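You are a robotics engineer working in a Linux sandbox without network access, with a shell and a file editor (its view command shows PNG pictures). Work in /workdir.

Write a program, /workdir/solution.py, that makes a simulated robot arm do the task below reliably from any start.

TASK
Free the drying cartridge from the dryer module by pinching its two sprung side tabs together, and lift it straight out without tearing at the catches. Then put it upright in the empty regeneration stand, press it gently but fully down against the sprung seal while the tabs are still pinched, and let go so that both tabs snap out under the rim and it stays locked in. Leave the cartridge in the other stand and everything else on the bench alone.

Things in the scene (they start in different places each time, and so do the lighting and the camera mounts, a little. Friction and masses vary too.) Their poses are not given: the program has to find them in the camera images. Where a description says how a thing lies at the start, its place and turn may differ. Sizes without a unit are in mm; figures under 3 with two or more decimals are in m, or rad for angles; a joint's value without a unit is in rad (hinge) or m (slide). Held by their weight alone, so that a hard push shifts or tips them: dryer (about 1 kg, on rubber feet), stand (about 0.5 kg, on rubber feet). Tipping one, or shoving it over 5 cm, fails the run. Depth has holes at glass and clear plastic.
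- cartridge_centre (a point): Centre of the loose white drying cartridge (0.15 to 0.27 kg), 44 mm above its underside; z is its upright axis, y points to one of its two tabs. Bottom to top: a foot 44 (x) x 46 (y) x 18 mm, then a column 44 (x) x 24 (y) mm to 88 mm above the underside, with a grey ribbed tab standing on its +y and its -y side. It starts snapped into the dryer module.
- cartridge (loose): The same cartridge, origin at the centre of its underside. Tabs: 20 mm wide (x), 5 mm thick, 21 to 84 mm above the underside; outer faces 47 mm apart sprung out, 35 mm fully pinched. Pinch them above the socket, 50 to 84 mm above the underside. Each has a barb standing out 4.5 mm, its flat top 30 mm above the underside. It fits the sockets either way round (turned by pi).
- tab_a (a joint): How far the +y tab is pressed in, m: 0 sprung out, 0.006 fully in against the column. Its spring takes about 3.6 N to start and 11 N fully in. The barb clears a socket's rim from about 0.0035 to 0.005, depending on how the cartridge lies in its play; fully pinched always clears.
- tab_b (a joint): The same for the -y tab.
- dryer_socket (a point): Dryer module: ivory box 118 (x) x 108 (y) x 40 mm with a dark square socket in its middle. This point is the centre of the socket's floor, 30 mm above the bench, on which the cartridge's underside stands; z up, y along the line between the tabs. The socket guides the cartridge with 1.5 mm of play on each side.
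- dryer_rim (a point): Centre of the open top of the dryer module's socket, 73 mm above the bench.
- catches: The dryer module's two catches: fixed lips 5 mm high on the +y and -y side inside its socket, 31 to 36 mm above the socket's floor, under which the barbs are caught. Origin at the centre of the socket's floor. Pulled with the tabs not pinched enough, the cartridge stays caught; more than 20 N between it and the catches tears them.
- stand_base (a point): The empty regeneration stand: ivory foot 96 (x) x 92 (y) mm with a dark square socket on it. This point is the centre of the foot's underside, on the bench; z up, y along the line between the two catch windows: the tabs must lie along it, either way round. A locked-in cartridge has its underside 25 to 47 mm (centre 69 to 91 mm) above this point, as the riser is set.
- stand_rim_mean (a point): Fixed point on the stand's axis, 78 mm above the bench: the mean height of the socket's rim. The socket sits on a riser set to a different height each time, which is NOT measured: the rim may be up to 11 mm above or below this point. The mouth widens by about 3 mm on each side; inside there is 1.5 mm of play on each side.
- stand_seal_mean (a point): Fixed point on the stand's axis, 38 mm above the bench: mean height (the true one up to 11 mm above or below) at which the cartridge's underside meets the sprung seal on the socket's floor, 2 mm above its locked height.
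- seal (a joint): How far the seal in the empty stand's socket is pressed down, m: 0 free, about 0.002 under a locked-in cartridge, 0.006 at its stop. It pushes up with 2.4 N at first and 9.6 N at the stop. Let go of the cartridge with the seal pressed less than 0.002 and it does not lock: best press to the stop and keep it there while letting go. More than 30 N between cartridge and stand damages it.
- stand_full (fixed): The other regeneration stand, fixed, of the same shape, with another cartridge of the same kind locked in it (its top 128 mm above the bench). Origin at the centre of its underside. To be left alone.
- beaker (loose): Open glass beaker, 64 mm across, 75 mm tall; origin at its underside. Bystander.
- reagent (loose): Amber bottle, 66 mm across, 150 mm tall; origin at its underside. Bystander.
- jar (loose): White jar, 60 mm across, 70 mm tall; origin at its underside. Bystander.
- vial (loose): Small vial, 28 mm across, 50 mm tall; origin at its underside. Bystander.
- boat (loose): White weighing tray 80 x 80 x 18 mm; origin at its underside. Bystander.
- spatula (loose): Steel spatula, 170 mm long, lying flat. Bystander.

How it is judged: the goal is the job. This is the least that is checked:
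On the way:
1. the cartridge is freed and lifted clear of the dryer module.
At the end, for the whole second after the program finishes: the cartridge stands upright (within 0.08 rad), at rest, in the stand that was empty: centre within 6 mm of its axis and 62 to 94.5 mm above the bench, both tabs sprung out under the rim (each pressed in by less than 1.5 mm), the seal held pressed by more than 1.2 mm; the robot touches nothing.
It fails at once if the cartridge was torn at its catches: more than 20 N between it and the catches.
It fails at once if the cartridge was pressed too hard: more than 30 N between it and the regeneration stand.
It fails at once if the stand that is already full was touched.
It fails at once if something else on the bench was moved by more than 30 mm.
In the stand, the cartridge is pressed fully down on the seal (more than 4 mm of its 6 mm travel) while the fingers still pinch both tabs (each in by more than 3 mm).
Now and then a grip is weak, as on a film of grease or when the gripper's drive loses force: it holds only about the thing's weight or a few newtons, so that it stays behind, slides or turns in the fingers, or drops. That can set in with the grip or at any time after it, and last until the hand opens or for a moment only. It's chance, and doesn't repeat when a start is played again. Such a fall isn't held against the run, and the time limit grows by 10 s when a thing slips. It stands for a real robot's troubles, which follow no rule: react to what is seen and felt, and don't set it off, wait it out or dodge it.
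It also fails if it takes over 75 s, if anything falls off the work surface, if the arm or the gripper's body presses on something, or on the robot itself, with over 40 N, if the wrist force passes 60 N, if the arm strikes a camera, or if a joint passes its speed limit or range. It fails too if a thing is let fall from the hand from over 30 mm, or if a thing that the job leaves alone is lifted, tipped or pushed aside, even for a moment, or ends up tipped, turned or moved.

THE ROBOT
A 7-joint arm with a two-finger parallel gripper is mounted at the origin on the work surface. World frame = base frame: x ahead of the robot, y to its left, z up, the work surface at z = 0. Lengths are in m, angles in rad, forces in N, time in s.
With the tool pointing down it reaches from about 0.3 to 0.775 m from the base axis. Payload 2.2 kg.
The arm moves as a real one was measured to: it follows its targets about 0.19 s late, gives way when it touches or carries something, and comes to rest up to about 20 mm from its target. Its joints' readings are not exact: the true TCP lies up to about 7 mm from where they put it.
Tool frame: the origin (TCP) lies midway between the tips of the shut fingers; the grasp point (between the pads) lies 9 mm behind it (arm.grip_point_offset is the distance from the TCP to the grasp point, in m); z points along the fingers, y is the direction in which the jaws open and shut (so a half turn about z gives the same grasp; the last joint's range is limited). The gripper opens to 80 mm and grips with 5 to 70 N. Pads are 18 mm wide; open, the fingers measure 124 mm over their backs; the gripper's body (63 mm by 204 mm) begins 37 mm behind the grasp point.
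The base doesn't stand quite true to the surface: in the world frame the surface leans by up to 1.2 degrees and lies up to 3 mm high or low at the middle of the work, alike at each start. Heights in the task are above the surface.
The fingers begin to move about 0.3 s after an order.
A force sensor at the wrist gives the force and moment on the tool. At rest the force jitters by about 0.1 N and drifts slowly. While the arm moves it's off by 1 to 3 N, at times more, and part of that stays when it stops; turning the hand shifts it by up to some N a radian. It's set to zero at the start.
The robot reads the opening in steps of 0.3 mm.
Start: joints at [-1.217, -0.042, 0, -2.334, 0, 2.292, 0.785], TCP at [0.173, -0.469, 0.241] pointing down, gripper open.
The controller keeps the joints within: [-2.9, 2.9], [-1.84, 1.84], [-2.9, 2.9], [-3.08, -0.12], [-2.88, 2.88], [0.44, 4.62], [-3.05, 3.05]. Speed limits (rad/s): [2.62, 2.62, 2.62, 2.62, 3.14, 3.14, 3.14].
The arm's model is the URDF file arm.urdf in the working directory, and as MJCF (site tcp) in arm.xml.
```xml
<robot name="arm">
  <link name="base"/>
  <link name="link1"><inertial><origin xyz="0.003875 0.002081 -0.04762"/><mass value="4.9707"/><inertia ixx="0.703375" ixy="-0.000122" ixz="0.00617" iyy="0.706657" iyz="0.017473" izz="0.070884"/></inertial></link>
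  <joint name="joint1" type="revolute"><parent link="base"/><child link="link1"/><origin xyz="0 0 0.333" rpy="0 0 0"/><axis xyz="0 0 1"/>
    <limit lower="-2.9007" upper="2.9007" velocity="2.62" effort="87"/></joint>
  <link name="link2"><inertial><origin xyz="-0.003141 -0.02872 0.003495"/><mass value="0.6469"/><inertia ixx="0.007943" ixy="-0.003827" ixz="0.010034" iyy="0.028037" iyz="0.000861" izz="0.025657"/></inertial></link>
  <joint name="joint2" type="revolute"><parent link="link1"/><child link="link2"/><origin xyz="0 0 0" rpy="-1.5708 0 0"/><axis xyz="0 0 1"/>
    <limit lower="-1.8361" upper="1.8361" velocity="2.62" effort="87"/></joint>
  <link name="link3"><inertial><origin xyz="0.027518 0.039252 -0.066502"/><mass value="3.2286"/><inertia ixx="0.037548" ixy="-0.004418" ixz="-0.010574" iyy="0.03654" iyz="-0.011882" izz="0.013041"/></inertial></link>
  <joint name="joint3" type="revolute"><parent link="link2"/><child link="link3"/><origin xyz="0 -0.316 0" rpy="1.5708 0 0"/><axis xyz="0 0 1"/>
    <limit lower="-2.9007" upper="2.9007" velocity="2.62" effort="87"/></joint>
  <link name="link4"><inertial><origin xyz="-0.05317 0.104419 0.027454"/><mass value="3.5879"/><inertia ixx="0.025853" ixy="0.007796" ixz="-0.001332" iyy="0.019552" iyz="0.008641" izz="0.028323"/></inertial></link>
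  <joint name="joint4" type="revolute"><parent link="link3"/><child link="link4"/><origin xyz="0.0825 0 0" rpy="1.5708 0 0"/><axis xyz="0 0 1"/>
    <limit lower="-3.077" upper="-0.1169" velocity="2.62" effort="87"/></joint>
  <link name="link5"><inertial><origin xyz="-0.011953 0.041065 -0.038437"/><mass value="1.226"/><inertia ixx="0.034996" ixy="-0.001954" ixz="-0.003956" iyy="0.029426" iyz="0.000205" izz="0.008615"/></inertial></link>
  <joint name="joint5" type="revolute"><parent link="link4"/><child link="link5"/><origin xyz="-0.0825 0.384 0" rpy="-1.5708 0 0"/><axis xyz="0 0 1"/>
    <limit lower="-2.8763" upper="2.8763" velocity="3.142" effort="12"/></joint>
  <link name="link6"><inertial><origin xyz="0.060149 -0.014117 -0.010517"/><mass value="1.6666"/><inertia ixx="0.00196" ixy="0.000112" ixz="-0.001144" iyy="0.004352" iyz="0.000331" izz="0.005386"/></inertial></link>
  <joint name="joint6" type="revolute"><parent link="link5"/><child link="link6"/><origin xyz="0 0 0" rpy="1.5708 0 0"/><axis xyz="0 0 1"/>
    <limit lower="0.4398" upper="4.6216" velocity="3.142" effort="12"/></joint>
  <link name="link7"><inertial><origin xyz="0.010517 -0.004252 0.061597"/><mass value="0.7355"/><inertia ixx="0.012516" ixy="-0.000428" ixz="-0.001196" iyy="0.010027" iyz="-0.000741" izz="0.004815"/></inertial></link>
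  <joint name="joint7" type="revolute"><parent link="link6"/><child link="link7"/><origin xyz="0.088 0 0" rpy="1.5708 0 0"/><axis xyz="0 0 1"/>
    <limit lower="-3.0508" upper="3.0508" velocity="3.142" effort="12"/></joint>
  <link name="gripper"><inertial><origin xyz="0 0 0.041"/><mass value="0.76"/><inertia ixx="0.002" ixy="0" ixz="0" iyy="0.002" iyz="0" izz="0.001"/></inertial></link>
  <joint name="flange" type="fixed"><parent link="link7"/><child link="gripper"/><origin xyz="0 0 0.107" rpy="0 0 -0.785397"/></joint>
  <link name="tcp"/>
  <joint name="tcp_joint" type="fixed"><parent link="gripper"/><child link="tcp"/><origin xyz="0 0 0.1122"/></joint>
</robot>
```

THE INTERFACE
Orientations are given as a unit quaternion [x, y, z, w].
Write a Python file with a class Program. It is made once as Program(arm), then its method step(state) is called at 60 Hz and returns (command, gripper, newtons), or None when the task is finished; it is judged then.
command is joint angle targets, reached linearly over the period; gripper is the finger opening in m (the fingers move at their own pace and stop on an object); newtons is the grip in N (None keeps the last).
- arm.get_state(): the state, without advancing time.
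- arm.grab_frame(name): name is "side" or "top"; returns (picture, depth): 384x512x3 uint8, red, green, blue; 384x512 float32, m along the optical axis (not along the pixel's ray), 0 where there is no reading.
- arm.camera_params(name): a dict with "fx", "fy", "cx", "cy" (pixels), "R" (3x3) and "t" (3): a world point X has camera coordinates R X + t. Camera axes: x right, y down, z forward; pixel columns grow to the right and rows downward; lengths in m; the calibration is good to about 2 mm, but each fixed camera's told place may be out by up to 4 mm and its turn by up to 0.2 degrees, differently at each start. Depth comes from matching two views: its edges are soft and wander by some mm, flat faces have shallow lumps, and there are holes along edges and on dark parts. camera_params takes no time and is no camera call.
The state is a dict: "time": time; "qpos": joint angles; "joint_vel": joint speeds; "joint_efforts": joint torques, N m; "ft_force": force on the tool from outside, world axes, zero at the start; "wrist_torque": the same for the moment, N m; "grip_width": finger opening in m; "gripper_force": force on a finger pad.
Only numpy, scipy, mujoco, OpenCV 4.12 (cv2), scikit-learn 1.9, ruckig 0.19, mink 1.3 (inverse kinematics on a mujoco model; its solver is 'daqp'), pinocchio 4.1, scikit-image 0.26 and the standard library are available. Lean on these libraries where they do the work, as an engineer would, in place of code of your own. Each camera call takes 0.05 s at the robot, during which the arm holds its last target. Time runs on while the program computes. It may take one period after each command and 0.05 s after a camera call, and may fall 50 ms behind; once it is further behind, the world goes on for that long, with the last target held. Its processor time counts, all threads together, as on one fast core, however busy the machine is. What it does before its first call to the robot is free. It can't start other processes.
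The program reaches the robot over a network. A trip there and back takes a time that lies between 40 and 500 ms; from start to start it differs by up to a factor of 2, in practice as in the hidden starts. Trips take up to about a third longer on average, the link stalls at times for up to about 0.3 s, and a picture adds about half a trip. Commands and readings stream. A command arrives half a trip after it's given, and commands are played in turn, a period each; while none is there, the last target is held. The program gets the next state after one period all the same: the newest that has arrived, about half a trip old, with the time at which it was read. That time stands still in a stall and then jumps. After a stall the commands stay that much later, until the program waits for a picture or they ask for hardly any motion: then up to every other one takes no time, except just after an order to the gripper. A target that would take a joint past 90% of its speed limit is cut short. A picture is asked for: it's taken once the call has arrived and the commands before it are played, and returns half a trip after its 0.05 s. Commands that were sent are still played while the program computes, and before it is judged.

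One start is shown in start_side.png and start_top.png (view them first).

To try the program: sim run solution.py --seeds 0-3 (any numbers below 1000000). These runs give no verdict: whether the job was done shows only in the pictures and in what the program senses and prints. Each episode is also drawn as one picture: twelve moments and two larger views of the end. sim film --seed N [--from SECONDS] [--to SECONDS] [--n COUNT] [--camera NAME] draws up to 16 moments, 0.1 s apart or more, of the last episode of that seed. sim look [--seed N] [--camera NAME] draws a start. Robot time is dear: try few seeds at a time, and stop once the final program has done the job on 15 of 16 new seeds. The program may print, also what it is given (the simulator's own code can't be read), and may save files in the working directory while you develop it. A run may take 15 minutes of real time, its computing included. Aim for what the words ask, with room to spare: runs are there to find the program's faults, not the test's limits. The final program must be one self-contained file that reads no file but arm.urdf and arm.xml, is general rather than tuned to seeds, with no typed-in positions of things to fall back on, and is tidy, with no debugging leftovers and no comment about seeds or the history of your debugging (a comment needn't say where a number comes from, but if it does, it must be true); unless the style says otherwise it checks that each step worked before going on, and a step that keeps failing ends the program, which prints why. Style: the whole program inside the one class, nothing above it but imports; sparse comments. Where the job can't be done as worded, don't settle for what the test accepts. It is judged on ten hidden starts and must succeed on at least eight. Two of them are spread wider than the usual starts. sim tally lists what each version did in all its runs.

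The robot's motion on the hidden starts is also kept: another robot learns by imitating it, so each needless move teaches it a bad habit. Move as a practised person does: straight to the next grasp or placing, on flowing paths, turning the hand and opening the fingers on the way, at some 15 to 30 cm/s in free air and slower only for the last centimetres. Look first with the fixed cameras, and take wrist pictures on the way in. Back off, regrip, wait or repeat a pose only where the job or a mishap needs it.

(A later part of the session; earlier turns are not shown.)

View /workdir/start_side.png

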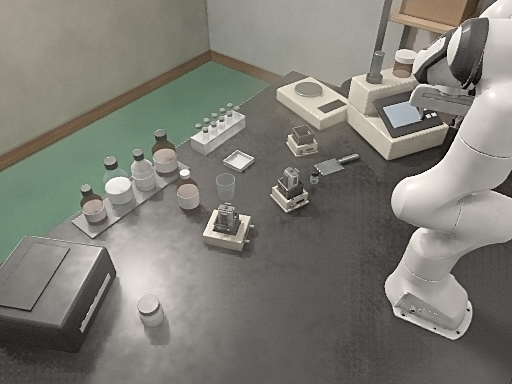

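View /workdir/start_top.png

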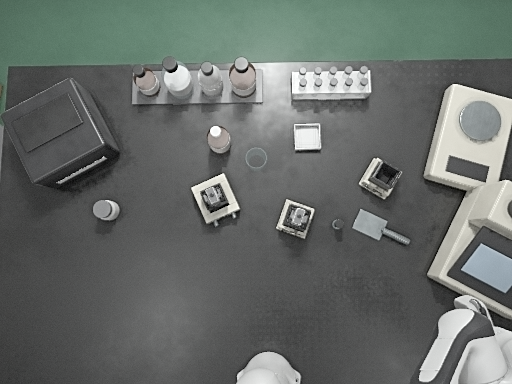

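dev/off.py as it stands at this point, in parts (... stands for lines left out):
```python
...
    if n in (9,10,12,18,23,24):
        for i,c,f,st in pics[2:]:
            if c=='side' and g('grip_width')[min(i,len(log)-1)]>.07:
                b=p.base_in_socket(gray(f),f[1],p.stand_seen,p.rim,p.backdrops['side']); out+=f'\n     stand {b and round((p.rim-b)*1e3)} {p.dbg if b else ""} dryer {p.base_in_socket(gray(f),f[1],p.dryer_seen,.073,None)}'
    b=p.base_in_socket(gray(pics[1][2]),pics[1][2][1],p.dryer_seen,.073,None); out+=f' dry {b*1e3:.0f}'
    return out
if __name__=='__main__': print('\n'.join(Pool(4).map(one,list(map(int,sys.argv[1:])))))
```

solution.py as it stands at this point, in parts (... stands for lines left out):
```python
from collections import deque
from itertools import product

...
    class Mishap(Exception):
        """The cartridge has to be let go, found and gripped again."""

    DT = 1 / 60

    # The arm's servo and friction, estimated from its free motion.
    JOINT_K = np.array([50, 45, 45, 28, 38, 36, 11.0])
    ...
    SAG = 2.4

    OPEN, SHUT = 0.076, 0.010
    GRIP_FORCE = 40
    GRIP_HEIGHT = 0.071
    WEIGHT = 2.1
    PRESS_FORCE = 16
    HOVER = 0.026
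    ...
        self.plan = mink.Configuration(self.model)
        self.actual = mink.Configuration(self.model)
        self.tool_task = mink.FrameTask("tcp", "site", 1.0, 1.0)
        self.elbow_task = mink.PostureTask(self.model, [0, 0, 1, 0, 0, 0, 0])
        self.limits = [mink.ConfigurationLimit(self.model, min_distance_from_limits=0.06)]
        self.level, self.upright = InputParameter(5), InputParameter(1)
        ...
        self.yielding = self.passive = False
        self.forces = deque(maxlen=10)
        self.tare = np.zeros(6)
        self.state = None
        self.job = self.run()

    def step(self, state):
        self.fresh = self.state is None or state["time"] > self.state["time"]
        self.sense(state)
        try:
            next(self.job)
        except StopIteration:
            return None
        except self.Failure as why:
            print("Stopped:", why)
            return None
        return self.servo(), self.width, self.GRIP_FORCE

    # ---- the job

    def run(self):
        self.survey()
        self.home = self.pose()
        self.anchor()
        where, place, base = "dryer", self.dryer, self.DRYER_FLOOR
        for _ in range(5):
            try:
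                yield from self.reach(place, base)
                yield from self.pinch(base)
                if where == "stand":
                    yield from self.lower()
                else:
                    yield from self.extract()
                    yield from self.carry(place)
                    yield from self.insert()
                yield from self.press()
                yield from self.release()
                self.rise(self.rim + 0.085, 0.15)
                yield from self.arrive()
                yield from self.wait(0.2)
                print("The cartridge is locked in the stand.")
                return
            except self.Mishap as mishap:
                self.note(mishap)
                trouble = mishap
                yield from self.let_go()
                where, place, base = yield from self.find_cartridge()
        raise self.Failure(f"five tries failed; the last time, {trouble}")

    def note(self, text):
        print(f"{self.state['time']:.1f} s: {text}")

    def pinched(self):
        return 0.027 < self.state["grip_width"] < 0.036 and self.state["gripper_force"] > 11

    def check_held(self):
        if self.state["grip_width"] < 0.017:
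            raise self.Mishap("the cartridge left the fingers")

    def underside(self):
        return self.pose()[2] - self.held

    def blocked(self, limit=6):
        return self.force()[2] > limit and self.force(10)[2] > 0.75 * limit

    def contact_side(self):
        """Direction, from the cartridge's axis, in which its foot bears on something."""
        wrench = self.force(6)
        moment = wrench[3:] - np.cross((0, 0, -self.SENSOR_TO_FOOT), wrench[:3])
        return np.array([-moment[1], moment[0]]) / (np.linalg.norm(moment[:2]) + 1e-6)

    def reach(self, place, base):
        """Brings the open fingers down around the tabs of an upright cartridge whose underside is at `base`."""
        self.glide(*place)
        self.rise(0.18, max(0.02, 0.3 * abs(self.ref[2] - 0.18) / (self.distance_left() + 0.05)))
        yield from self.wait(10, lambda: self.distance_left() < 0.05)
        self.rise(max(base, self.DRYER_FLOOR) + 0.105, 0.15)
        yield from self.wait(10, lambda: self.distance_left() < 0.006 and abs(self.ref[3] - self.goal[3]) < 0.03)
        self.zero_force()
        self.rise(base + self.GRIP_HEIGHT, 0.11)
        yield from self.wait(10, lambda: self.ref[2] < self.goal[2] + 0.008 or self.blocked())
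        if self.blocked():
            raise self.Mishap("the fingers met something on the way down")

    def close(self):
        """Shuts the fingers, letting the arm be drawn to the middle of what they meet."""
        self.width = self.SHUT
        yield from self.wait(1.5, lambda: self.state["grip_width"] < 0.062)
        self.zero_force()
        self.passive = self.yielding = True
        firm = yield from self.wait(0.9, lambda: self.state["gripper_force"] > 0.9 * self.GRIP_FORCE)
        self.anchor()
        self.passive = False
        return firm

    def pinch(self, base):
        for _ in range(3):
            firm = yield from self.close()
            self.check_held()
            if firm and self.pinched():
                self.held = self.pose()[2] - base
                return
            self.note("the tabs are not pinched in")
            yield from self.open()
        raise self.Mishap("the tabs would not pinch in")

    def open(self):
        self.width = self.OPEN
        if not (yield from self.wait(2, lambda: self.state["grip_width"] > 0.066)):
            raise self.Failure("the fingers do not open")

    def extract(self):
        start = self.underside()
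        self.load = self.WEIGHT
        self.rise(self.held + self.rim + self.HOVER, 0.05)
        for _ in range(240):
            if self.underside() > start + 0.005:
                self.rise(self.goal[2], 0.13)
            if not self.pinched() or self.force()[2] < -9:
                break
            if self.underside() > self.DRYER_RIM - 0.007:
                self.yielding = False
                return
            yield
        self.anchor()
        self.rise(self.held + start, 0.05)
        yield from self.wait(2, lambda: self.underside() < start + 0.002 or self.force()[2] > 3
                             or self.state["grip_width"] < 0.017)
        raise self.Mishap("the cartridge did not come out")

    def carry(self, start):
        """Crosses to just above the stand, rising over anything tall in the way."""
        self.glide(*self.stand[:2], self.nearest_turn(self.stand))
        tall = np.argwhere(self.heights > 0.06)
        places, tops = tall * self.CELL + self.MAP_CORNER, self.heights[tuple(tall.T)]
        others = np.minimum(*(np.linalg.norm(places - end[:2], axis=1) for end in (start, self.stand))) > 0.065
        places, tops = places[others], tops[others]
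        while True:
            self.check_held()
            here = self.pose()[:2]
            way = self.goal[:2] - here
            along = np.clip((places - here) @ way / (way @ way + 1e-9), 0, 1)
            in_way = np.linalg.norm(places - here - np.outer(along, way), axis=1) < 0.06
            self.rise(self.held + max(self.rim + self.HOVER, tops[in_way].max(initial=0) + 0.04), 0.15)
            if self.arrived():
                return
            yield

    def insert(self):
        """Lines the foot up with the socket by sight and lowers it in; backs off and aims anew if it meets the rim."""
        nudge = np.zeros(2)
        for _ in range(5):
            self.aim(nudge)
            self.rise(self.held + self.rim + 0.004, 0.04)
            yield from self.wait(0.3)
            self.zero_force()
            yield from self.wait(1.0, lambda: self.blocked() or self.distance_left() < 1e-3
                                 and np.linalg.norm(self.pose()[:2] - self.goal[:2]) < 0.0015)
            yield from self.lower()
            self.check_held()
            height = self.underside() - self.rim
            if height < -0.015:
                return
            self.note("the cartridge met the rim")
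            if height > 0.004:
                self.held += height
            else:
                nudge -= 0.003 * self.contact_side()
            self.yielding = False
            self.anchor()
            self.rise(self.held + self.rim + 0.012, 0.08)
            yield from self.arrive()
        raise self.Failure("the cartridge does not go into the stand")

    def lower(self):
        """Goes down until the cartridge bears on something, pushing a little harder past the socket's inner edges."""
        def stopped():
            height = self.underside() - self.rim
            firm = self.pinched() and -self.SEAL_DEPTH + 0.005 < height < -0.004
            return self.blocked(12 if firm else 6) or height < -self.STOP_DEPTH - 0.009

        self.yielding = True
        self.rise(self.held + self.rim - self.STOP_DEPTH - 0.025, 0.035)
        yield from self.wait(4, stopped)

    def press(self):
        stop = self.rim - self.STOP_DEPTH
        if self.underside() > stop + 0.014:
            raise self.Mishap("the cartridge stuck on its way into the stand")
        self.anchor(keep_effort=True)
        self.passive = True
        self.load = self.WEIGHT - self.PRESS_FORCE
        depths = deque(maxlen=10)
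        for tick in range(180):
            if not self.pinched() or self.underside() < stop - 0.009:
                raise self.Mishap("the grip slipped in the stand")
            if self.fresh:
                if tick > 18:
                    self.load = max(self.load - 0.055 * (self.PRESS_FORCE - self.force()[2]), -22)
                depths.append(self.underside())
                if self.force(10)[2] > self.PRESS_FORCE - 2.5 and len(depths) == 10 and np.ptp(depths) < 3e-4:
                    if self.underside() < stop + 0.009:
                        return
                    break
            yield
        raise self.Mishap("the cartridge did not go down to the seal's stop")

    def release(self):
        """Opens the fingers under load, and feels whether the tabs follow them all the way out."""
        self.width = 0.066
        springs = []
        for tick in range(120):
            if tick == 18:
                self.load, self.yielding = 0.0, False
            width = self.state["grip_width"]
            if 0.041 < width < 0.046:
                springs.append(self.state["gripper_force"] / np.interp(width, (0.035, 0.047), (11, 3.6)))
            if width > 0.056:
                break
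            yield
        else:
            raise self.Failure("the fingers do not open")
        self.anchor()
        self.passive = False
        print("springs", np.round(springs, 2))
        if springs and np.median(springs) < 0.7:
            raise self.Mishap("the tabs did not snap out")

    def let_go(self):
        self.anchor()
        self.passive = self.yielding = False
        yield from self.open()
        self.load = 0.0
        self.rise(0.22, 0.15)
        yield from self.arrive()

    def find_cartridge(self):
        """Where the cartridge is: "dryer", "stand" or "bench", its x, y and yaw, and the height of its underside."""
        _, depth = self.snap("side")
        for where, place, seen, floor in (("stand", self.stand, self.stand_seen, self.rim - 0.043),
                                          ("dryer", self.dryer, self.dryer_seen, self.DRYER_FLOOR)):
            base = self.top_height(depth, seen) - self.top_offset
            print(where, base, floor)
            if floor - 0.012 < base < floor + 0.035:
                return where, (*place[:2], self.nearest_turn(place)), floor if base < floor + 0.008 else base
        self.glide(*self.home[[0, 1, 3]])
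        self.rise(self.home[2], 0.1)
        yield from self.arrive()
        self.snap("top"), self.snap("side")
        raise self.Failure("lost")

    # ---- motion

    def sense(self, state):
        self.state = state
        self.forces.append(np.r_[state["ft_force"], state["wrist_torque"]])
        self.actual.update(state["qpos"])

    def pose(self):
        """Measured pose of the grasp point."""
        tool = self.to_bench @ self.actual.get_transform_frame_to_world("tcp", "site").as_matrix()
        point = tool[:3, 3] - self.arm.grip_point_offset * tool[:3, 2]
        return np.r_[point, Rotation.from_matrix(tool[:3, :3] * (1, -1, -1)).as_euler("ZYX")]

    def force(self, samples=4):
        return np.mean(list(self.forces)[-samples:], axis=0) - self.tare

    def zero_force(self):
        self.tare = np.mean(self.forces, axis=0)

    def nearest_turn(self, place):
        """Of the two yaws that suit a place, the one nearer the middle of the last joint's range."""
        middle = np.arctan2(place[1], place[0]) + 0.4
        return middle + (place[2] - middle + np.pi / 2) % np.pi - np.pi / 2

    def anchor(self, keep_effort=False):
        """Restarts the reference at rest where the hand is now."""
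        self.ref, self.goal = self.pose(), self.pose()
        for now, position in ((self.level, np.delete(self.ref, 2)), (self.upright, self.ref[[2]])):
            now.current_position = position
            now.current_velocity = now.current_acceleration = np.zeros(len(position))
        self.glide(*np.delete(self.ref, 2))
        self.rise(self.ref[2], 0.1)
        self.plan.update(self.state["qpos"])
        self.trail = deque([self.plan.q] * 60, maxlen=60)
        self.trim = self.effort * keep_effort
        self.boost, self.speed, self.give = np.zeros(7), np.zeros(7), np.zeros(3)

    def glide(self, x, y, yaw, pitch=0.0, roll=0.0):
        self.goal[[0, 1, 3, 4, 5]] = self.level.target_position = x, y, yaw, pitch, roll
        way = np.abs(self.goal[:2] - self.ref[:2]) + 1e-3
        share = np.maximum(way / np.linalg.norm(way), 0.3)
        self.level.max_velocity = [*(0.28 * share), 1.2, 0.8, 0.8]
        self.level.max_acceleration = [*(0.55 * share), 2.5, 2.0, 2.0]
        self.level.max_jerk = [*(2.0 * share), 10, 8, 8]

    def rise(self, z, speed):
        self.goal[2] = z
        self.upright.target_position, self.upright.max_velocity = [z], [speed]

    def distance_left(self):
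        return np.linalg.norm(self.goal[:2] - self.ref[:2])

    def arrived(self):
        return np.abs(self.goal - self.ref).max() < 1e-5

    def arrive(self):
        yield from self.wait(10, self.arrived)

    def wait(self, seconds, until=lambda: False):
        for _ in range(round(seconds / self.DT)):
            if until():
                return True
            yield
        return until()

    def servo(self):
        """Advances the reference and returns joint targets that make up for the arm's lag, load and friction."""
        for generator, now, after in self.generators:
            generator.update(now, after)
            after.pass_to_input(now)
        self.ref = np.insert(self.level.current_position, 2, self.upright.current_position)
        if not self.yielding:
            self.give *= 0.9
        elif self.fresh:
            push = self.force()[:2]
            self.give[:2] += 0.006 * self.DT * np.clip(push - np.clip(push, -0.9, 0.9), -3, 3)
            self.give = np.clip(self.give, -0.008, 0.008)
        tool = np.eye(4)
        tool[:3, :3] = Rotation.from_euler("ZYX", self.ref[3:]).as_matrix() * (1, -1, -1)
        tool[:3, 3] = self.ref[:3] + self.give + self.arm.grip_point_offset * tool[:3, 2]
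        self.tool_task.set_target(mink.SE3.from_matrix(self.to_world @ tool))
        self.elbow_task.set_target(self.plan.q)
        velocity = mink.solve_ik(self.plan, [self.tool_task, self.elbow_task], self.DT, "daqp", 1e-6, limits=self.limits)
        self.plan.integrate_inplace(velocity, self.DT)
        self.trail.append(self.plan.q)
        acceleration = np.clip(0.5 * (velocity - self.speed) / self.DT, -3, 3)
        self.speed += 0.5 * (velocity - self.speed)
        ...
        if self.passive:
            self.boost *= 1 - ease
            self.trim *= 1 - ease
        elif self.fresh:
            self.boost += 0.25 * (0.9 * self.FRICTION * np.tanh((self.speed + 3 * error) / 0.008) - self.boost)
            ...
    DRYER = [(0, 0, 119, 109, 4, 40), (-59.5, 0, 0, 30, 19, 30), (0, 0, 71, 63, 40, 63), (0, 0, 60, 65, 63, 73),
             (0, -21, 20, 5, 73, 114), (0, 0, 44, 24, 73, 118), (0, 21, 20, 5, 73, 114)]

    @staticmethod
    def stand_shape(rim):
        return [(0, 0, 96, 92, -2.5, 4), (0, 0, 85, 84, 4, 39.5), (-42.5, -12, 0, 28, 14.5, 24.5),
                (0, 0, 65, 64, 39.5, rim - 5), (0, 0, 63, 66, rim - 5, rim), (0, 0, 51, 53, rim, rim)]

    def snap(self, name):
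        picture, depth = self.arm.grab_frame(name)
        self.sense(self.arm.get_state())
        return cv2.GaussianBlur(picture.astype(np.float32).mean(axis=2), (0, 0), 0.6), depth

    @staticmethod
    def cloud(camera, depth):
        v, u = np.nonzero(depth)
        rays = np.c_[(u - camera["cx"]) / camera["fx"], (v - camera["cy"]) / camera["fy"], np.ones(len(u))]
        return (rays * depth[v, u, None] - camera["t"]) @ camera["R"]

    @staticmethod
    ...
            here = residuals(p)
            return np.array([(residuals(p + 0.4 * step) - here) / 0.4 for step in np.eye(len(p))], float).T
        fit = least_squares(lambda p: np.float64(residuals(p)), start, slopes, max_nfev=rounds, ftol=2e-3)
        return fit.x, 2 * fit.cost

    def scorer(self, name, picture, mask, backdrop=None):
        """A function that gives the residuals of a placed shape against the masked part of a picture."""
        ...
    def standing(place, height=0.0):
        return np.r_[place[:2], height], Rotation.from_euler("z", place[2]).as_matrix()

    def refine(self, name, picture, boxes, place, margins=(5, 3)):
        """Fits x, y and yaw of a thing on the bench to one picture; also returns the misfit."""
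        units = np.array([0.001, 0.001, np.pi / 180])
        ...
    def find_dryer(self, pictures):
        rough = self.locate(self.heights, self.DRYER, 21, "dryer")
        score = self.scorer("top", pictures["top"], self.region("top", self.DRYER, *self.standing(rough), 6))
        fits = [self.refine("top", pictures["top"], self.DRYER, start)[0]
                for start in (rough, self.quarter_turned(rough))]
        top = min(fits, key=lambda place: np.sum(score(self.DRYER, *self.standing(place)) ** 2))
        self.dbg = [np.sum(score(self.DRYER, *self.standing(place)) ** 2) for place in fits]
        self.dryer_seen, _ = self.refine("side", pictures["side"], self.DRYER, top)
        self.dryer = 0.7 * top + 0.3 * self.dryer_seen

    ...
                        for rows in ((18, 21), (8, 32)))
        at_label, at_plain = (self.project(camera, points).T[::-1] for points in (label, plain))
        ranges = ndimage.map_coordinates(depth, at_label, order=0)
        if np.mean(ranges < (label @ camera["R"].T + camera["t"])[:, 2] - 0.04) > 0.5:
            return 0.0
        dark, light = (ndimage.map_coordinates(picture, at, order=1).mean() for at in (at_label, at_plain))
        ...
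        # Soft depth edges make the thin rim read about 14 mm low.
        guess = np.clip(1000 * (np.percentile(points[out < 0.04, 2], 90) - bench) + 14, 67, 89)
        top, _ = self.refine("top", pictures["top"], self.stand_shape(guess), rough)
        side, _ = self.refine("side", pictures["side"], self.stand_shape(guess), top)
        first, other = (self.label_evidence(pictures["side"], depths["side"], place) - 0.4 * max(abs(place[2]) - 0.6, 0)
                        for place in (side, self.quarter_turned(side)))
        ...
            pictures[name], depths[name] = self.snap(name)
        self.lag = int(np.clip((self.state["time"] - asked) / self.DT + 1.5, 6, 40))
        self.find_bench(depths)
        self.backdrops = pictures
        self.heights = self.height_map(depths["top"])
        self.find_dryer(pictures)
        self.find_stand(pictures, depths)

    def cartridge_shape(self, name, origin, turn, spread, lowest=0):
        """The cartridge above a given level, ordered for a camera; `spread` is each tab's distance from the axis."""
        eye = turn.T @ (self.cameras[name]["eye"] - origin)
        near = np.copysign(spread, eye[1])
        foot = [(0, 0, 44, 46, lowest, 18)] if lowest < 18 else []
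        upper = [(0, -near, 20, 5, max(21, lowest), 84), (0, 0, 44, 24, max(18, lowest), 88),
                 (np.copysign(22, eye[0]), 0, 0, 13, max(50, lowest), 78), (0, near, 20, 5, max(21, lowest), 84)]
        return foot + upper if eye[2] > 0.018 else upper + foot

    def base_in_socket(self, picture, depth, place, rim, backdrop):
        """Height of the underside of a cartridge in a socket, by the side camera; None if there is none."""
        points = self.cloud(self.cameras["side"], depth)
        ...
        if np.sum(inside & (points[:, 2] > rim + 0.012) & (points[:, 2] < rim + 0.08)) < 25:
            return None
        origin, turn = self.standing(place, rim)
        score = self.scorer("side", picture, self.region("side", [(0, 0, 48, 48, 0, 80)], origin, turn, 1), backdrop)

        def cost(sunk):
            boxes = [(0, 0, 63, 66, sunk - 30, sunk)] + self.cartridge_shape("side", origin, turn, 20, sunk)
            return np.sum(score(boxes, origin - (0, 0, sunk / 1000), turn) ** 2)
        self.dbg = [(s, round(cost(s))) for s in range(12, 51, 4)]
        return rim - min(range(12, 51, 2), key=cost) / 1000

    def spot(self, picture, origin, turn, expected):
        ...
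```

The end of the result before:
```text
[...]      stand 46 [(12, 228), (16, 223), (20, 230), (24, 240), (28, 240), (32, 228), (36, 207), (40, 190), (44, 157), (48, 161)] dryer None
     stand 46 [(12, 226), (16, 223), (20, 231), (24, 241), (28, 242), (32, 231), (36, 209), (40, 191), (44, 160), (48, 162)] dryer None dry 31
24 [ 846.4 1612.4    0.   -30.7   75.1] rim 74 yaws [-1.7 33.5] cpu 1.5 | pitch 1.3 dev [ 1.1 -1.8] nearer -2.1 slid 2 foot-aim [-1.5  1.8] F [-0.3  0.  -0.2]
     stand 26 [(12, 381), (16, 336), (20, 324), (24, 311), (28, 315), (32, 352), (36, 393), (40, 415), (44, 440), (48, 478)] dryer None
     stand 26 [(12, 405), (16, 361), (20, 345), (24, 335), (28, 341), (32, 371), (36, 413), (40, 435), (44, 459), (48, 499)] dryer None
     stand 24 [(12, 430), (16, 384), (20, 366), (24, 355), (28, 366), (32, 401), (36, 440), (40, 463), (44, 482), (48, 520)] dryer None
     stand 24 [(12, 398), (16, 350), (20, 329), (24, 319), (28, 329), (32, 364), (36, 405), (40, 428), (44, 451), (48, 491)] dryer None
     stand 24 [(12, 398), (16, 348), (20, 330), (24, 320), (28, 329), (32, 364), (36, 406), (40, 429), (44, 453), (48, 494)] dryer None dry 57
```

```bash
cd /workdir; python - <<'E'
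s=open('solution.py').read()
a=s.index("    def step(self"); b=s.index("    # ---- motion")
s=s[:a]+'''    def step(self, state):
        self.stale = self.stale + 1 if self.state and state["time"] <= self.state["time"] else 0
        self.sense(state)
        # While feeling its way, the hand does not advance on readings that have stopped coming.
        if self.stale > 1 and self.yielding and not self.passive:
            return self.order
        try:
            next(self.job)
            self.order = self.servo(), self.width, self.GRIP_FORCE
        except StopIteration:
            return None
        except self.Failure as why:
            print("Stopped:", why)
            return None
        return self.order

    # ---- the job

    def run(self):
        self.survey()
        self.anchor()
        self.home = self.ref.copy()
        site = self.Site(self.dryer, self.dryer_seen, self.DRYER_FLOOR, self.DRYER_RIM, False)
        for _ in range(5):
            try:
                if site is None:
                    yield from self.let_go()
                    site = yield from self.find_cartridge()
                yield from self.reach(site)
                yield from self.pinch(site)
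                if not site.in_stand:
                    yield from self.extract(site.rim)
                    yield from self.carry(site)
                yield from self.insert(site.in_stand)
                yield from self.press()
                yield from self.release()
                self.rise(self.rim + 0.085, 0.15)
                yield from self.arrive()
                yield from self.wait(0.2)
                self.note("the cartridge is locked in the stand")
                return
            except self.Mishap as mishap:
                site, trouble = None, str(mishap)
                self.note(trouble)
        yield from self.let_go()
        raise self.Failure(f"five tries failed; the last time, {trouble}")

    def note(self, text):
        print(f"{self.state['time']:.1f} s: {text}")

    def holding(self):
        return self.state["grip_width"] > 0.017

    def pinched(self):
        return 0.027 < self.state["grip_width"] < 0.036 and self.state["gripper_force"] > 11

    def check_held(self):
        if not self.holding():
            raise self.Mishap("the cartridge is not in the fingers")

    def underside(self):
        return self.pose()[2] - self.held

    def blocked(self, limit=6):
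        return self.force()[2] > limit and self.force(10)[2] > 0.75 * limit

    def contact_side(self):
        """Direction, from the cartridge's axis, in which its foot bears on something."""
        wrench = self.force(6)
        moment = wrench[3:] - np.cross((0, 0, -self.SENSOR_TO_FOOT), wrench[:3])
        return np.array([-moment[1], moment[0]]) / (np.linalg.norm(moment[:2]) + 1e-6)

    def reach(self, site):
        """Brings the open fingers down around the tabs of the upright cartridge."""
        self.glide(*site.place[:2], self.nearest_turn(site.place))
        self.rise(0.18, np.clip(0.3 * abs(self.ref[2] - 0.18) / (self.distance_left() + 0.05), 0.02, 0.15))
        yield from self.wait(10, lambda: self.distance_left() < 0.05)
        self.rise(max(site.base, self.DRYER_FLOOR) + 0.108, 0.15)
        yield from self.wait(10, lambda: self.distance_left() < 0.006 and abs(self.ref[3] - self.goal[3]) < 0.03)
        yield from self.straddle(site.base + self.GRIP_HEIGHT, 0.11)

    def straddle(self, height, speed):
        self.zero_force()
        self.rise(height, speed)
        yield from self.wait(10, lambda: self.ref[2] < height + 0.008 or self.blocked(8))
        if self.blocked(8):
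            raise self.Mishap("the fingers met something on the way down")

    def close(self):
        """Shuts the fingers, letting the arm be drawn to the middle of what they meet."""
        self.width = self.SHUT
        yield from self.wait(1.5, lambda: self.state["grip_width"] < 0.062)
        self.zero_force()
        self.passive = self.yielding = True
        firm = yield from self.wait(0.9, lambda: self.state["gripper_force"] > 0.9 * self.GRIP_FORCE)
        self.anchor()
        self.passive = False
        self.check_held()
        return firm

    def open(self):
        self.width = self.OPEN
        if not (yield from self.wait(2, lambda: self.state["grip_width"] > self.OPEN - 0.004)):
            raise self.Failure("the fingers do not open")

    def pinch(self, site):
        for _ in range(3):
            if (yield from self.close()) and self.pinched():
                self.held = self.pose()[2] - site.base
                self.shift = site.seen[:2] - self.pose()[:2]
                self.load = self.WEIGHT
                return
            self.note("the tabs are not pinched in")
            yield from self.open()
        raise self.Mishap("the tabs would not pinch in")

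    def extract(self, rim):
        """Lifts straight up until the foot is leaving the socket; sets it back down if it catches or slips."""
        start = self.underside()
        self.rise(self.held + self.rim + self.HOVER, 0.05)
        for _ in range(240):
            if self.underside() > start + 0.005:
                self.rise(self.goal[2], 0.13)
            if self.underside() > rim - 0.007:
                self.yielding = False
                return
            if not self.pinched() or self.force()[2] < -9:
                break
            yield
        self.anchor()
        self.rise(self.held + start, 0.05)
        yield from self.wait(2, lambda: self.underside() < start + 0.002 or self.force()[2] > 3 or not self.holding())
        raise self.Mishap("the cartridge did not come out")

    def carry(self, site):
        """Crosses to just above the stand, rising over anything tall in the way."""
        self.glide(*self.stand[:2], self.nearest_turn(self.stand))
        things = self.obstacles(0.06, site.place, self.stand)
        while True:
            self.check_held()
            offsets, way = things[:, :2] - self.pose()[:2], self.goal[:2] - self.pose()[:2]
            along = np.clip(offsets @ way / (way @ way + 1e-9), 0, 1)
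            in_way = np.linalg.norm(offsets - np.outer(along, way), axis=1) < 0.06
            self.rise(self.held + max(self.rim + self.HOVER, things[in_way, 2].max(initial=0) + 0.04), 0.15)
            if self.arrived():
                return
            yield

    def insert(self, inside):
        """Lines the foot up with the socket by sight and lowers it to the seal; backs off and aims anew if stopped."""
        nudge, stuck = np.zeros(2), False
        for _ in range(6):
            if not inside:
                self.aim(nudge)
                self.rise(self.held + self.rim + 0.004, 0.04)
                yield from self.wait(0.3)
                self.zero_force()
                yield from self.wait(1.0, lambda: self.blocked() or self.distance_left() < 1e-3
                                     and np.linalg.norm(self.pose()[:2] - self.goal[:2]) < 0.0015)
            yield from self.lower()
            self.check_held()
            height = self.underside() - self.rim
            if height < -self.SEAL_DEPTH + 0.005:
                self.stand[:2] = self.pose()[:2]
                return
            if height < -0.015:
                if stuck or not self.pinched():
                    raise self.Mishap("the cartridge stuck on its way into the stand")
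                stuck = True
            self.note("the cartridge stopped short of the seal")
            if height > 0.004:
                self.held += height
            elif not inside:
                nudge -= (0.003 if height > -0.015 else 0.0015) * self.contact_side()
            inside = False
            self.anchor()
            yield from self.extract(self.rim if height < -0.015 else 0)
            self.rise(self.held + self.rim + 0.018, 0.1)
            yield from self.arrive()
        raise self.Failure("the cartridge does not go into the stand")

    def lower(self):
        """Goes down until the cartridge bears on something, pushing a little harder past the socket's inner edges."""
        def stopped():
            height = self.underside() - self.rim
            firm = self.pinched() and -self.SEAL_DEPTH + 0.005 < height < -0.004
            return self.blocked(10 if firm else 6) or height < -self.STOP_DEPTH - 0.008 or not self.holding()

        self.yielding = True
        self.rise(self.held + self.rim - self.STOP_DEPTH - 0.025, 0.035)
        yield from self.wait(4, stopped)

    def press(self):
        """Builds the force up until the seal is at its stop, with the tabs still pinched."""
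        stop = self.rim - self.STOP_DEPTH
        depths = deque(maxlen=10)
        self.anchor(keep_effort=True)
        self.passive = True
        self.load = self.WEIGHT - self.PRESS_FORCE
        for tick in range(180):
            if not self.pinched() or self.underside() < stop - 0.008:
                raise self.Mishap("the grip slipped in the stand")
            if not self.stale:
                if tick > 18:
                    self.load = max(self.load - 0.055 * (self.PRESS_FORCE - self.force()[2]), -22)
                depths.append(self.underside())
                if self.force(10)[2] > self.PRESS_FORCE - 2.5 and len(depths) == 10 and np.ptp(depths) < 3e-4:
                    if self.underside() < stop + 0.007:
                        return
                    break
            yield
        raise self.Mishap("the cartridge did not go down to the seal's stop")

    def release(self):
        """Opens the fingers under load, and feels whether the tabs follow them all the way out."""
        self.width = 0.066
        self.load = max(self.load, self.WEIGHT - self.PRESS_FORCE)
        springs = []
        for tick in range(120):
            if tick == self.FINGER_DELAY:
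                self.load, self.yielding = 0.0, False
            width = self.state["grip_width"]
            if 0.041 < width < 0.046:
                springs.append(self.state["gripper_force"] / np.interp(width, (0.035, 0.047), (11, 3.6)))
            if width > 0.056:
                break
            yield
        else:
            raise self.Failure("the fingers do not open")
        self.anchor()
        self.passive = False
        if springs and np.median(springs) < 0.7:
            self.refusals += 1
            raise self.Mishap("the tabs did not snap out")

    # ---- after a mishap

    def let_go(self):
        drift = np.array(self.level.current_velocity)
        if np.linalg.norm(drift[:2]) > 0.03:
            self.glide(*(np.delete(self.ref, 2) + 0.4 * drift))
        else:
            self.anchor()
        self.passive = self.yielding = False
        self.load = 0.0
        yield from self.open()
        self.rise(0.22, 0.15)
        yield from self.arrive()

    def find_cartridge(self):
        """Looks in both sockets, then on the bench, and stands the cartridge up if it lies there."""
        site = self.look_in_sockets(*self.snap("side"))
        for _ in range(3):
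            if site:
                return site
            self.glide(*np.delete(self.home, 2))
            self.rise(self.home[2], 0.1)
            yield from self.arrive()
            site, fallen = self.look_again()
            if fallen:
                yield from self.stand_up(*fallen)
        raise self.Failure("the cartridge could not be stood up again")

    def stand_up(self, place, on_tab):
        """Grips the lying cartridge with the hand leaning one way, and sets it down with it leaning the other."""
        heading = np.array([np.cos(place[2]), np.sin(place[2])])
        spot = self.free_spot(place)
        for half_turns, twist in product((0, 1, -1), (0, 0.6, -0.6, 1.2, -1.2)):
            yaw, lean = place[2] + np.pi * half_turns, np.pi / 4 * (-1) ** half_turns
            grip = np.r_[place[:2] + 0.02 * heading, 0.025, yaw, lean, 0]
            drop = np.r_[spot, 0.064, yaw + twist, -lean, 0]
            if self.reachable([np.r_[pose[:2], z, pose[3:]] for pose in (grip, drop) for z in (0.21, pose[2], 0.21)]):
                break
        else:
            raise self.Failure("the fallen cartridge is out of reach")
        self.check_room(grip, place)
        self.glide(*np.delete(grip, 2))
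        self.rise(0.21, 0.05)
        yield from self.wait(10, lambda: np.abs(self.goal - self.ref).max() < 0.02)
        self.rise(0.06, 0.15)
        yield from self.wait(10, lambda: self.ref[2] < 0.08)
        yield from self.straddle(grip[2], 0.06)
        yield from self.close()
        self.load, self.yielding = self.WEIGHT, False
        self.rise(0.21, 0.15)
        yield from self.wait(10, lambda: self.ref[2] > 0.14)
        self.glide(*np.delete(drop, 2))
        yield from self.wait(10, lambda: np.abs(self.goal - self.ref).max() < 0.02 or not self.holding())
        self.check_held()
        self.rise(0.1, 0.15)
        yield from self.arrive()
        self.zero_force()
        self.rise(0.035, 0.035)
        yield from self.wait(3, lambda: self.blocked(4))
        yield from self.let_go()

    def obstacles(self, above, *excepted):
        """Cells of the height map (x, y, top) higher than a level, apart from those around some places."""
        cells = np.argwhere(self.heights > above)
        things = np.c_[cells * self.CELL + self.MAP_CORNER, self.heights[tuple(cells.T)]]
        for place in excepted:
            things = things[np.linalg.norm(things[:, :2] - place[:2], axis=1) > 0.065]
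        return things

    def free_spot(self, near):
        room = ndimage.distance_transform_edt(self.heights < 0.015).ravel() * self.CELL
        places = np.argwhere(np.ones(self.MAP_SIZE)) * self.CELL + self.MAP_CORNER
        merit = np.minimum(room, 0.16) - 0.1 * np.linalg.norm(places - near[:2], axis=1)
        return places[np.argmax(np.where(np.abs(np.linalg.norm(places, axis=1) - 0.45) < 0.05, merit, -1))]

    def check_room(self, grip, place):
        """Makes sure that the open hand fits between the things around a grip on the bench."""
        things = self.obstacles(0.015)
        columns = np.concatenate([things * (1, 1, share) for share in (0.3, 0.6, 1.0)])
        x, y, z = np.abs(local := (columns - grip[:3]) @ Rotation.from_euler("ZYX", grip[3:]).as_matrix()).T
        fingers = (x < 0.01) & (y < 0.052) & (local[:, 2] > -0.008) & (z < 0.04)
        body = (x < 0.028) & (y < 0.098) & (local[:, 2] > 0.04)
        if np.sum(fingers | body) > 6:
            raise self.Failure("the fallen cartridge lies too close to other things to be picked up")

'''+s[b:]
s=s.replace("check_room(grip, place)","check_room(grip)").replace("def check_room(self, grip, place)","def check_room(self, grip)").replace("def stand_up(self, place, on_tab)","def stand_up(self, place)").replace("if fallen:\n                yield from self.stand_up(*fallen)","if not site:\n                yield from self.stand_up(fallen)")
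s=s.replace("from collections import deque","from collections import deque, namedtuple")
s=s.replace('''    DT = 1 / 60
''','''    # Where the cartridge stands: x, y and yaw for the arm and as the side camera has them, the heights
    # of its underside and of the rim that it has to clear, and whether it only needs pressing home.
    Site = namedtuple("Site", "place seen base rim in_stand")

    DT = 1 / 60
''')
s=s.replace("    GRIP_FORCE = 40\n","    GRIP_FORCE = 40\n    FINGER_DELAY = 18\n")
s=s.replace("        self.state = None\n","        self.state = self.ref = None\n        self.stale = self.refusals = 0\n")
s=s.replace("elif self.fresh:","elif not self.stale:")
s=s.replace("mink.PostureTask(self.model, [0, 0, 1, 0, 0, 0, 0])","mink.PostureTask(self.model, [0.002, 0.002, 0.03, 0.002, 0.002, 0.002, 0.002])")
s=s.replace('''        return np.r_[point, Rotation.from_matrix(tool[:3, :3] * (1, -1, -1)).as_euler("ZYX")]
''','''        angles = Rotation.from_matrix(tool[:3, :3] * (1, -1, -1)).as_euler("ZYX")
        if self.ref is not None:
            angles[0] = np.unwrap([self.ref[3], angles[0]])[1]
        return np.r_[point, angles]
''')
a=s.index("    def nearest_turn("); b=s.index("    def anchor(")
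s=s[:a]+'''    def nearest_turn(self, place):
        """Of the yaws that suit a place, the one nearest the hand's that the last joint allows."""
        yaws = place[2] + np.pi * np.arange(-3, 4)
        yaws = yaws[np.abs(np.arctan2(place[1], place[0]) + np.pi / 4 - yaws) < 2.6]
        return yaws[np.argmin(np.abs(yaws - self.ref[3]))]

    def follow(self, joints, pose):
        """Moves a joint configuration one step toward a pose; returns the joint speeds and the error left."""
        tool = np.eye(4)
        tool[:3, :3] = Rotation.from_euler("ZYX", pose[3:]).as_matrix() * (1, -1, -1)
        tool[:3, 3] = pose[:3] + self.arm.grip_point_offset * tool[:3, 2]
        self.tool_task.set_target(mink.SE3.from_matrix(self.to_world @ tool))
        self.elbow_task.set_target(joints.q)
        velocity = mink.solve_ik(joints, [self.tool_task, self.elbow_task], self.DT, "daqp", limits=self.limits)
        joints.integrate_inplace(velocity, self.DT)
        return velocity, np.linalg.norm(self.tool_task.compute_error(joints))

    def reachable(self, poses):
        joints = mink.Configuration(self.model, self.plan.q)
        for start, end in zip([self.ref] + poses, poses):
            for pose in np.linspace(start, end, 2 + int(np.abs((end - start) * (4, 4, 4, 1, 1, 1)).max() / 0.04)):
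                velocity, error = self.follow(joints, pose)
                if error > 0.004 or np.abs(velocity).max() * self.DT > 0.085:
                    return False
        return True

'''+s[b:]
a=s.index("        tool = np.eye(4)\n        tool[:3, :3] = Rotation.from_euler(\"ZYX\", self.ref"); b=s.index("        self.trail.append(")
s=s[:a]+'''        velocity, miss = self.follow(self.plan, self.ref + np.r_[self.give, 0, 0, 0, 0])
        if miss > 0.01:
            raise self.Failure("the next pose is out of the arm's reach")
'''+s[b:]
s=s.replace("np.zeros(7), np.zeros(7), np.zeros(3)","np.zeros(7), np.zeros(7), np.zeros(2)").replace("self.give[:2] +=","self.give +=")
s=s.replace("        if np.mean(ranges < (label @ camera[\"R\"].T + camera[\"t\"])[:, 2] - 0.04) > 0.5:","        if np.mean((ranges > 0) & (ranges < (label @ camera[\"R\"].T + camera[\"t\"])[:, 2] - 0.04)) > 0.5:")
# general refine
a=s.index("    def refine("); b=s.index("    @staticmethod\n    def quarter_turned")
s=s[:a]+'''    def refine(self, name, picture, boxes, place, search=0):
        """Fits x, y and yaw of an upright thing to one picture, starting from the best of a few shifts (mm)."""
        units = np.array([0.001, 0.001, np.pi / 180])
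        for margin, shifts in ((5, {-search, 0, search}), (3, {0})):
            score = self.scorer(name, picture, self.region(name, boxes, *self.standing(place), margin))

            def residuals(p):
                return score(boxes, *self.standing(place + p * units))
            start = min((np.array([x, y, 0.0]) for x, y in product(shifts, shifts)), key=lambda p: self.total(residuals(p)))
            place = place + self.descend(residuals, start, 6) * units
        return place

'''+s[b:]
s=s.replace("        return fit.x, 2 * fit.cost\n","        return fit.x\n")
import re
s=re.sub(r"(\w+(?:\.\w+)?), _ = self\.(refine|descend)",r"\1 = self.\2",s)
s=s.replace("self.DRYER, start)[0]","self.DRYER, start)").replace(", [3])",")")
s=s.replace('pictures["side"], self.DRYER, top)','pictures["side"], self.DRYER, top, 7)').replace('self.stand_shape(guess), top)','self.stand_shape(guess), top, 7)')
s=re.sub(r"np\.sum\((score\(.*?\)|coarse\(p\)) \*\* 2\)",r"self.total(\1)",s)
s=s.replace('''    @staticmethod
    def descend(''','''    @staticmethod
    def total(residuals):
        return residuals @ residuals

    @staticmethod
    def descend(''')
s=s.replace("        self.backdrops = pictures\n","").replace('''        self.find_stand(pictures, depths)
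''','''        self.find_stand(pictures, depths)
        self.backdrops = {}
        for name, place in (("top", self.dryer), ("side", self.dryer_seen)):
            cartridge = self.region(name, [(0, 0, 44, 47, 73, 118)], *self.standing(place), 1)
            self.backdrops[name] = np.where(cartridge, np.percentile(pictures[name][cartridge], 10), pictures[name])
''')
s=s.replace("place, rim, backdrop):","place, rim):").replace('''        score = self.scorer("side", picture, self.region("side", [(0, 0, 48, 48, 0, 80)], origin, turn, 1), backdrop)''','''        mask = self.region("side", [(0, 0, 48, 48, 0, 80)], origin, turn, 1)
        score = self.scorer("side", picture, mask, self.backdrops["side"])''')
s=s.replace("        self.dbg = [(s, round(cost(s))) for s in range(12, 51, 4)]\n","")
s=s.replace('''    def spot(''','''    def look_in_sockets(self, picture, depth):
        base = self.base_in_socket(picture, depth, self.stand_seen, self.rim)
        if base is not None:
            site = self.Site(self.stand.copy(), self.stand_seen, base, self.rim, True)
            if self.refusals < 2:
                return site
            self.note("the catch windows must be on the stand's other two sides")
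            self.stand, self.stand_seen = self.quarter_turned(self.stand), self.quarter_turned(self.stand_seen)
            self.refusals = 0
            return site._replace(in_stand=False)
        base = self.base_in_socket(picture, depth, self.dryer_seen, self.DRYER_RIM)
        if base is not None:
            base = base if base > self.DRYER_FLOOR + 0.006 else self.DRYER_FLOOR
            return self.Site(self.dryer, self.dryer_seen, base, self.DRYER_RIM, False)
        return None

    def look_again(self):
        """Finds the loose cartridge with the arm out of the way: its site if upright, else its centre and heading."""
        (top, top_depth), (side, side_depth) = self.snap("top"), self.snap("side")
        stand = self.stand_shape(1000 * self.rim)
        self.stand_seen = self.refine("side", side, stand, self.stand_seen, 7)
        self.stand = 0.7 * self.refine("top", top, stand, self.stand, 7) + 0.3 * self.stand_seen
        if site := self.look_in_sockets(side, side_depth):
            return site, None
        heights = self.height_map(top_depth)
        risen = (heights - self.heights > 0.02) & (heights < 0.11)
        blobs, count = ndimage.label(ndimage.binary_opening(risen, np.ones((7, 7))))
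        if not count:
            raise self.Failure("the cartridge is nowhere in sight")
        blob = blobs == 1 + np.argmax(np.bincount(blobs.ravel())[1:])
        centre = np.argwhere(blob).mean(axis=0) * self.CELL + self.MAP_CORNER
        upright = np.percentile(heights[blob], 90) > 0.068
        rests = [(0.044, 0, 0)] if upright else [(0.022, 90, 0), (0.026, 94, 90)]

        def placed(name, p, rest):
            turn = Rotation.from_euler("ZYZ", (p[2], *rest[1:]), degrees=True).as_matrix()
            origin = np.r_[centre + p[:2] / 1000, rest[0]] - 0.044 * turn[:, 2]
            return self.cartridge_shape(name, origin, turn, 21), origin, turn

        def fit(name, picture, starts):
            mask = self.region(name, [(0, 0, *[70 if upright else 105] * 2, 0, 2000 * rests[0][0])],
                               *self.standing(np.r_[centre, 0]), 2)
            score = self.scorer(name, picture, mask, self.backdrops[name])

            def cost(start):
                return self.total(score(*placed(name, *start)))
            fits = [(self.descend(lambda p: score(*placed(name, p, rest)), p, 8), rest)
                    for p, rest in sorted(starts, key=cost)[:6]]
            return min(fits, key=cost)

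        found, rest = fit("top", top, [(np.array([0.0, 0, yaw]), rest) for yaw in range(-180, 180, 12) for rest in rests])
        seen, _ = fit("side", side, [(found + (x, y, 0), rest) for x, y in product((-7, 0, 7), repeat=2)])
        place, seen = (np.r_[centre + p[:2] / 1000, np.radians(p[2])] for p in (found, seen))
        self.dbg = (found, rest, seen - place, np.percentile(heights[blob], 90))
        if not upright:
            return None, place
        self.check_room(np.r_[place[:2], self.GRIP_HEIGHT, place[2], 0, 0])
        return self.Site(place, seen, 0.0, 0.085, False), None

    def spot(''')
open('solution.py','w').write(s)
o=open('dev/off.py').read()
o=o.replace(",p.backdrops['side'])",")").replace(",.073,None)",",.073)").replace(' {p.dbg if b else ""}','')
o=o.replace("    return out","""    if n in (9,10,11):
        a.d['top']=[pics[-2][2]]; a.d['side']=[pics[-1][2]]; t=time.process_time(); site,f=p.look_again(); out+=f'\\n    fallen {f*[1e3,1e3,57.3]} {p.dbg[1]} {p.dbg[2]*[1e3,1e3,57.3]} {p.dbg[3]:.3f} cpu {time.process_time()-t:.1f}'
        p.anchor()
        try: next(p.stand_up(f)); out+=f' goal {p.goal*[1e3,1e3,1e3,57,57,57]} spot {p.free_spot(f)*1e3}'
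        except p.Failure as e: out+=str(e)
    return out""")
open('dev/off.py','w').write(o)
E
export OMP_NUM_THREADS=1 OPENBLAS_NUM_THREADS=1; python dev/off.py $(seq 1 24)
```

```text
1 [1334.4 1994.8   28.6  -78.1   83.1] rim 82 yaws [5.8 0.6] cpu 1.7 | pitch -0.5 dev [5.1 0.5] nearer -2.2 slid 14 foot-aim [0.8 1.2] F [ 1.  -1.5  0.7] dry 29
2 [1162.  1920.8   24.6  -56.6   75. ] rim 75 yaws [31.   2.6] cpu 1.8 | pitch 0.1 dev [1.6 4.5] nearer 2.8 slid 15 foot-aim [-0.   1.1] F [-0.2 -0.2 -0.2] dry 31
3 [1444.2 2107.1   41.7  -15.1   81. ] rim 78 yaws [-33.5 -34.1] cpu 1.9 | pitch -1.0 dev [2.3 7.4] nearer 4.8 slid 15 foot-aim [-0.   1.7] F [ 0.2  0.1 -0.5] dry 31
4 [1170.9 2007.    29.3  -22.1   81.9] rim 82 yaws [-27.8 -24. ] cpu 1.8 | pitch -0.7 dev [6.1 4.6] nearer 1.2 slid 15 foot-aim [-0.7  1.5] F [0.2 0.2 0.1] dry 31
5 [ 962.3 1784.1   18.6  -38.2   84.4] rim 87 yaws [-28.9  -0.7] cpu 1.9 | pitch -0.3 dev [3.6 3.9] nearer 1.5 slid 15 foot-aim [0.1 1.1] F [-0.4 -1.1  1.5] dry 31
6 [2014.4 2532.4   37.8  -26.5   78.8] rim 78 yaws [-14.5 -18.2] cpu 1.8 | pitch -0.3 dev [5.3 5. ] nearer 1.5 slid 15 foot-aim [-0.3  1.6] F [-0.6 -0.3 -0.2] dry 31
7 [ 719.4 1574.7    0.   -48.2   72. ] rim 71 yaws [-8.5 24.6] cpu 1.9 | pitch -0.1 dev [4.1 2.6] nearer 0.2 slid 14 foot-aim [ 3.1 -2.1] F [-0.   0.3  0.5] dry 31
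8 [1378.5 2108.    31.5  -28.2   83.6] rim 84 yaws [-18.5 -15. ] cpu 1.8 | pitch -1.3 dev [4.4 0.8] nearer -1.9 slid 14 foot-aim [-0.5 -2. ] F [-0.1  0.2 -0.6] dry 31
9 [1049.8 1687.4   41.6  -18.4   80.9] rim 81 yaws [ 19.3 -29.7] cpu 1.4
     stand None dryer None
     stand None dryer None dry 31
    fallen [694.3  93.2  -4.3] (0.022, 90, 0) [-7.4  6.6  0.6] 0.049 cpu 1.8the fallen cartridge is out of reach
10 [ 928.8 1828.2   25.3  -64.1   77.5] rim 80 yaws [-32.3   1. ] cpu 1.8
     stand None dryer None
     stand None dryer None dry 31
    fallen [460.2 144.7 137.2] (0.026, 94, 90) [ 9.1 -3.3  0. ] 0.057 cpu 1.9 goal [445.6 158.3 210.  136.4  44.8   0. ] spot [324. 236.]
11 [ 892.4 1747.3   30.6  -27.5   81.5] rim 80 yaws [ 20.  -16.3] cpu 1.9 dry 29
    fallen [371.2  12.7   7.1] (0.022, 90, 0) [11.8 -0.2 -0.8] 0.039 cpu 1.9the fallen cartridge is out of reach
12 [ 914.6 1680.9   28.5  -31.3   80.5] rim 83 yaws [-24.3 -11.2] cpu 1.8
     stand 24 dryer None dry 31
13 [1374.7 1999.6   15.9  -54.2   70. ] rim 70 yaws [-28.   11.9] cpu 1.8 | pitch 0.1 dev [5.9 4.2] nearer 0.2 slid 13 foot-aim [-0.   0.4] F [-0.1 -0.2 -0. ] dry 31
14 [1241.9 1980.1   37.2  -17.4   70.6] rim 69 yaws [ 10.6 -30.9] cpu 2.0 | pitch 0.9 dev [ 0.9 -1.3] nearer -1.6 slid 14 foot-aim [ 0.4 -0.1] F [ 0.5 -0.2 -0.5] dry 29
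15 [ 750.6 1661.4   30.5  -28.1   70.8] rim 68 yaws [  1.8 -15.4] cpu 1.9 | pitch -0.3 dev [5.  2.5] nearer -0.3 slid 14 foot-aim [ 0.4 -0.6] F [-0.8 -1.1  1.7] dry 29
16 [ 877.  1815.8   38.7  -31.6   81. ] rim 82 yaws [-26.7 -10.4] cpu 1.9 | pitch -2.6 dev [2.9 6. ] nearer 3.1 slid 15 foot-aim [ 0.9 -0.9] F [ 0.2  0.  -0.4] dry 31
17 [ 918.3 1809.7   35.1  -31.6   83.1] rim 85 yaws [ 14.5 -10.8] cpu 1.4 | pitch 1.4 dev [1.6 1.2] nearer 0.1 slid 14 foot-aim [-0.4  0.3] F [-0.2  0.4 -0.4] dry 29
18 [1240.3 1830.2   42.9  -23.7   73.8] rim 73 yaws [-12.  -21.9] cpu 1.9 | pitch 0.6 dev [ 2.5 -0. ] nearer -1.6 slid 14 foot-aim [0.9 0.4] F [ 0.  -0.   0.1]
     stand 44 dryer None dry 31
19 [1521.2 2021.8   23.1  -34.9   76.9] rim 75 yaws [ 1.  -5.9] cpu 1.8 dry 29
20 [1052.9 1892.7    0.   -47.5   77.2] rim 78 yaws [-32.1  22.5] cpu 1.6 | pitch -0.3 dev [4.9 4.3] nearer 1.2 slid 5 foot-aim [0.8 0. ] F [ 0.2 -0.2 -0.1] dry 31
21 [1505.9 2138.    10.8  -65.3   74.3] rim 74 yaws [-16.   8.] cpu 1.9 | pitch -0.7 dev [3.6 2.4] nearer 0.2 slid 14 foot-aim [0.5 1.3] F [ 0.4 -0.5  0.3] dry 29
22 [1065.  1884.8   15.1  -65.1   84.3] rim 84 yaws [ 6.6 10.3] cpu 1.9 | pitch -0.4 dev [6.5 4.1] nearer 0.3 slid 1 foot-aim [ 0.7 -0.5] F [-0.4  0.1 -0.3] dry 29
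23 [1052.1 1666.5    0.   -45.7   84.6] rim 85 yaws [-9.  31.3] cpu 1.5 | pitch 4.8 dev [ 0.3 -0.8] nearer -0.8 slid 4 foot-aim [-1.  4.] F [-0.6  0.2 12.2]
     stand 34 dryer None
     stand 44 dryer None
     stand 46 dryer None
     stand 48 dryer None
     stand 48 dryer None dry 31
24 [ 846.4 1612.4    0.   -30.8   75.1] rim 74 yaws [-1.7 33.5] cpu 1.4 | pitch 1.4 dev [ 1.2 -1.8] nearer -2.2 slid 3 foot-aim [-1.5  1.6] F [-0.3  0.  -0.2]
     stand 26 dryer None
     stand 26 dryer None
     stand 24 dryer None
     stand 24 dryer None
     stand 24 dryer None dry 41
```

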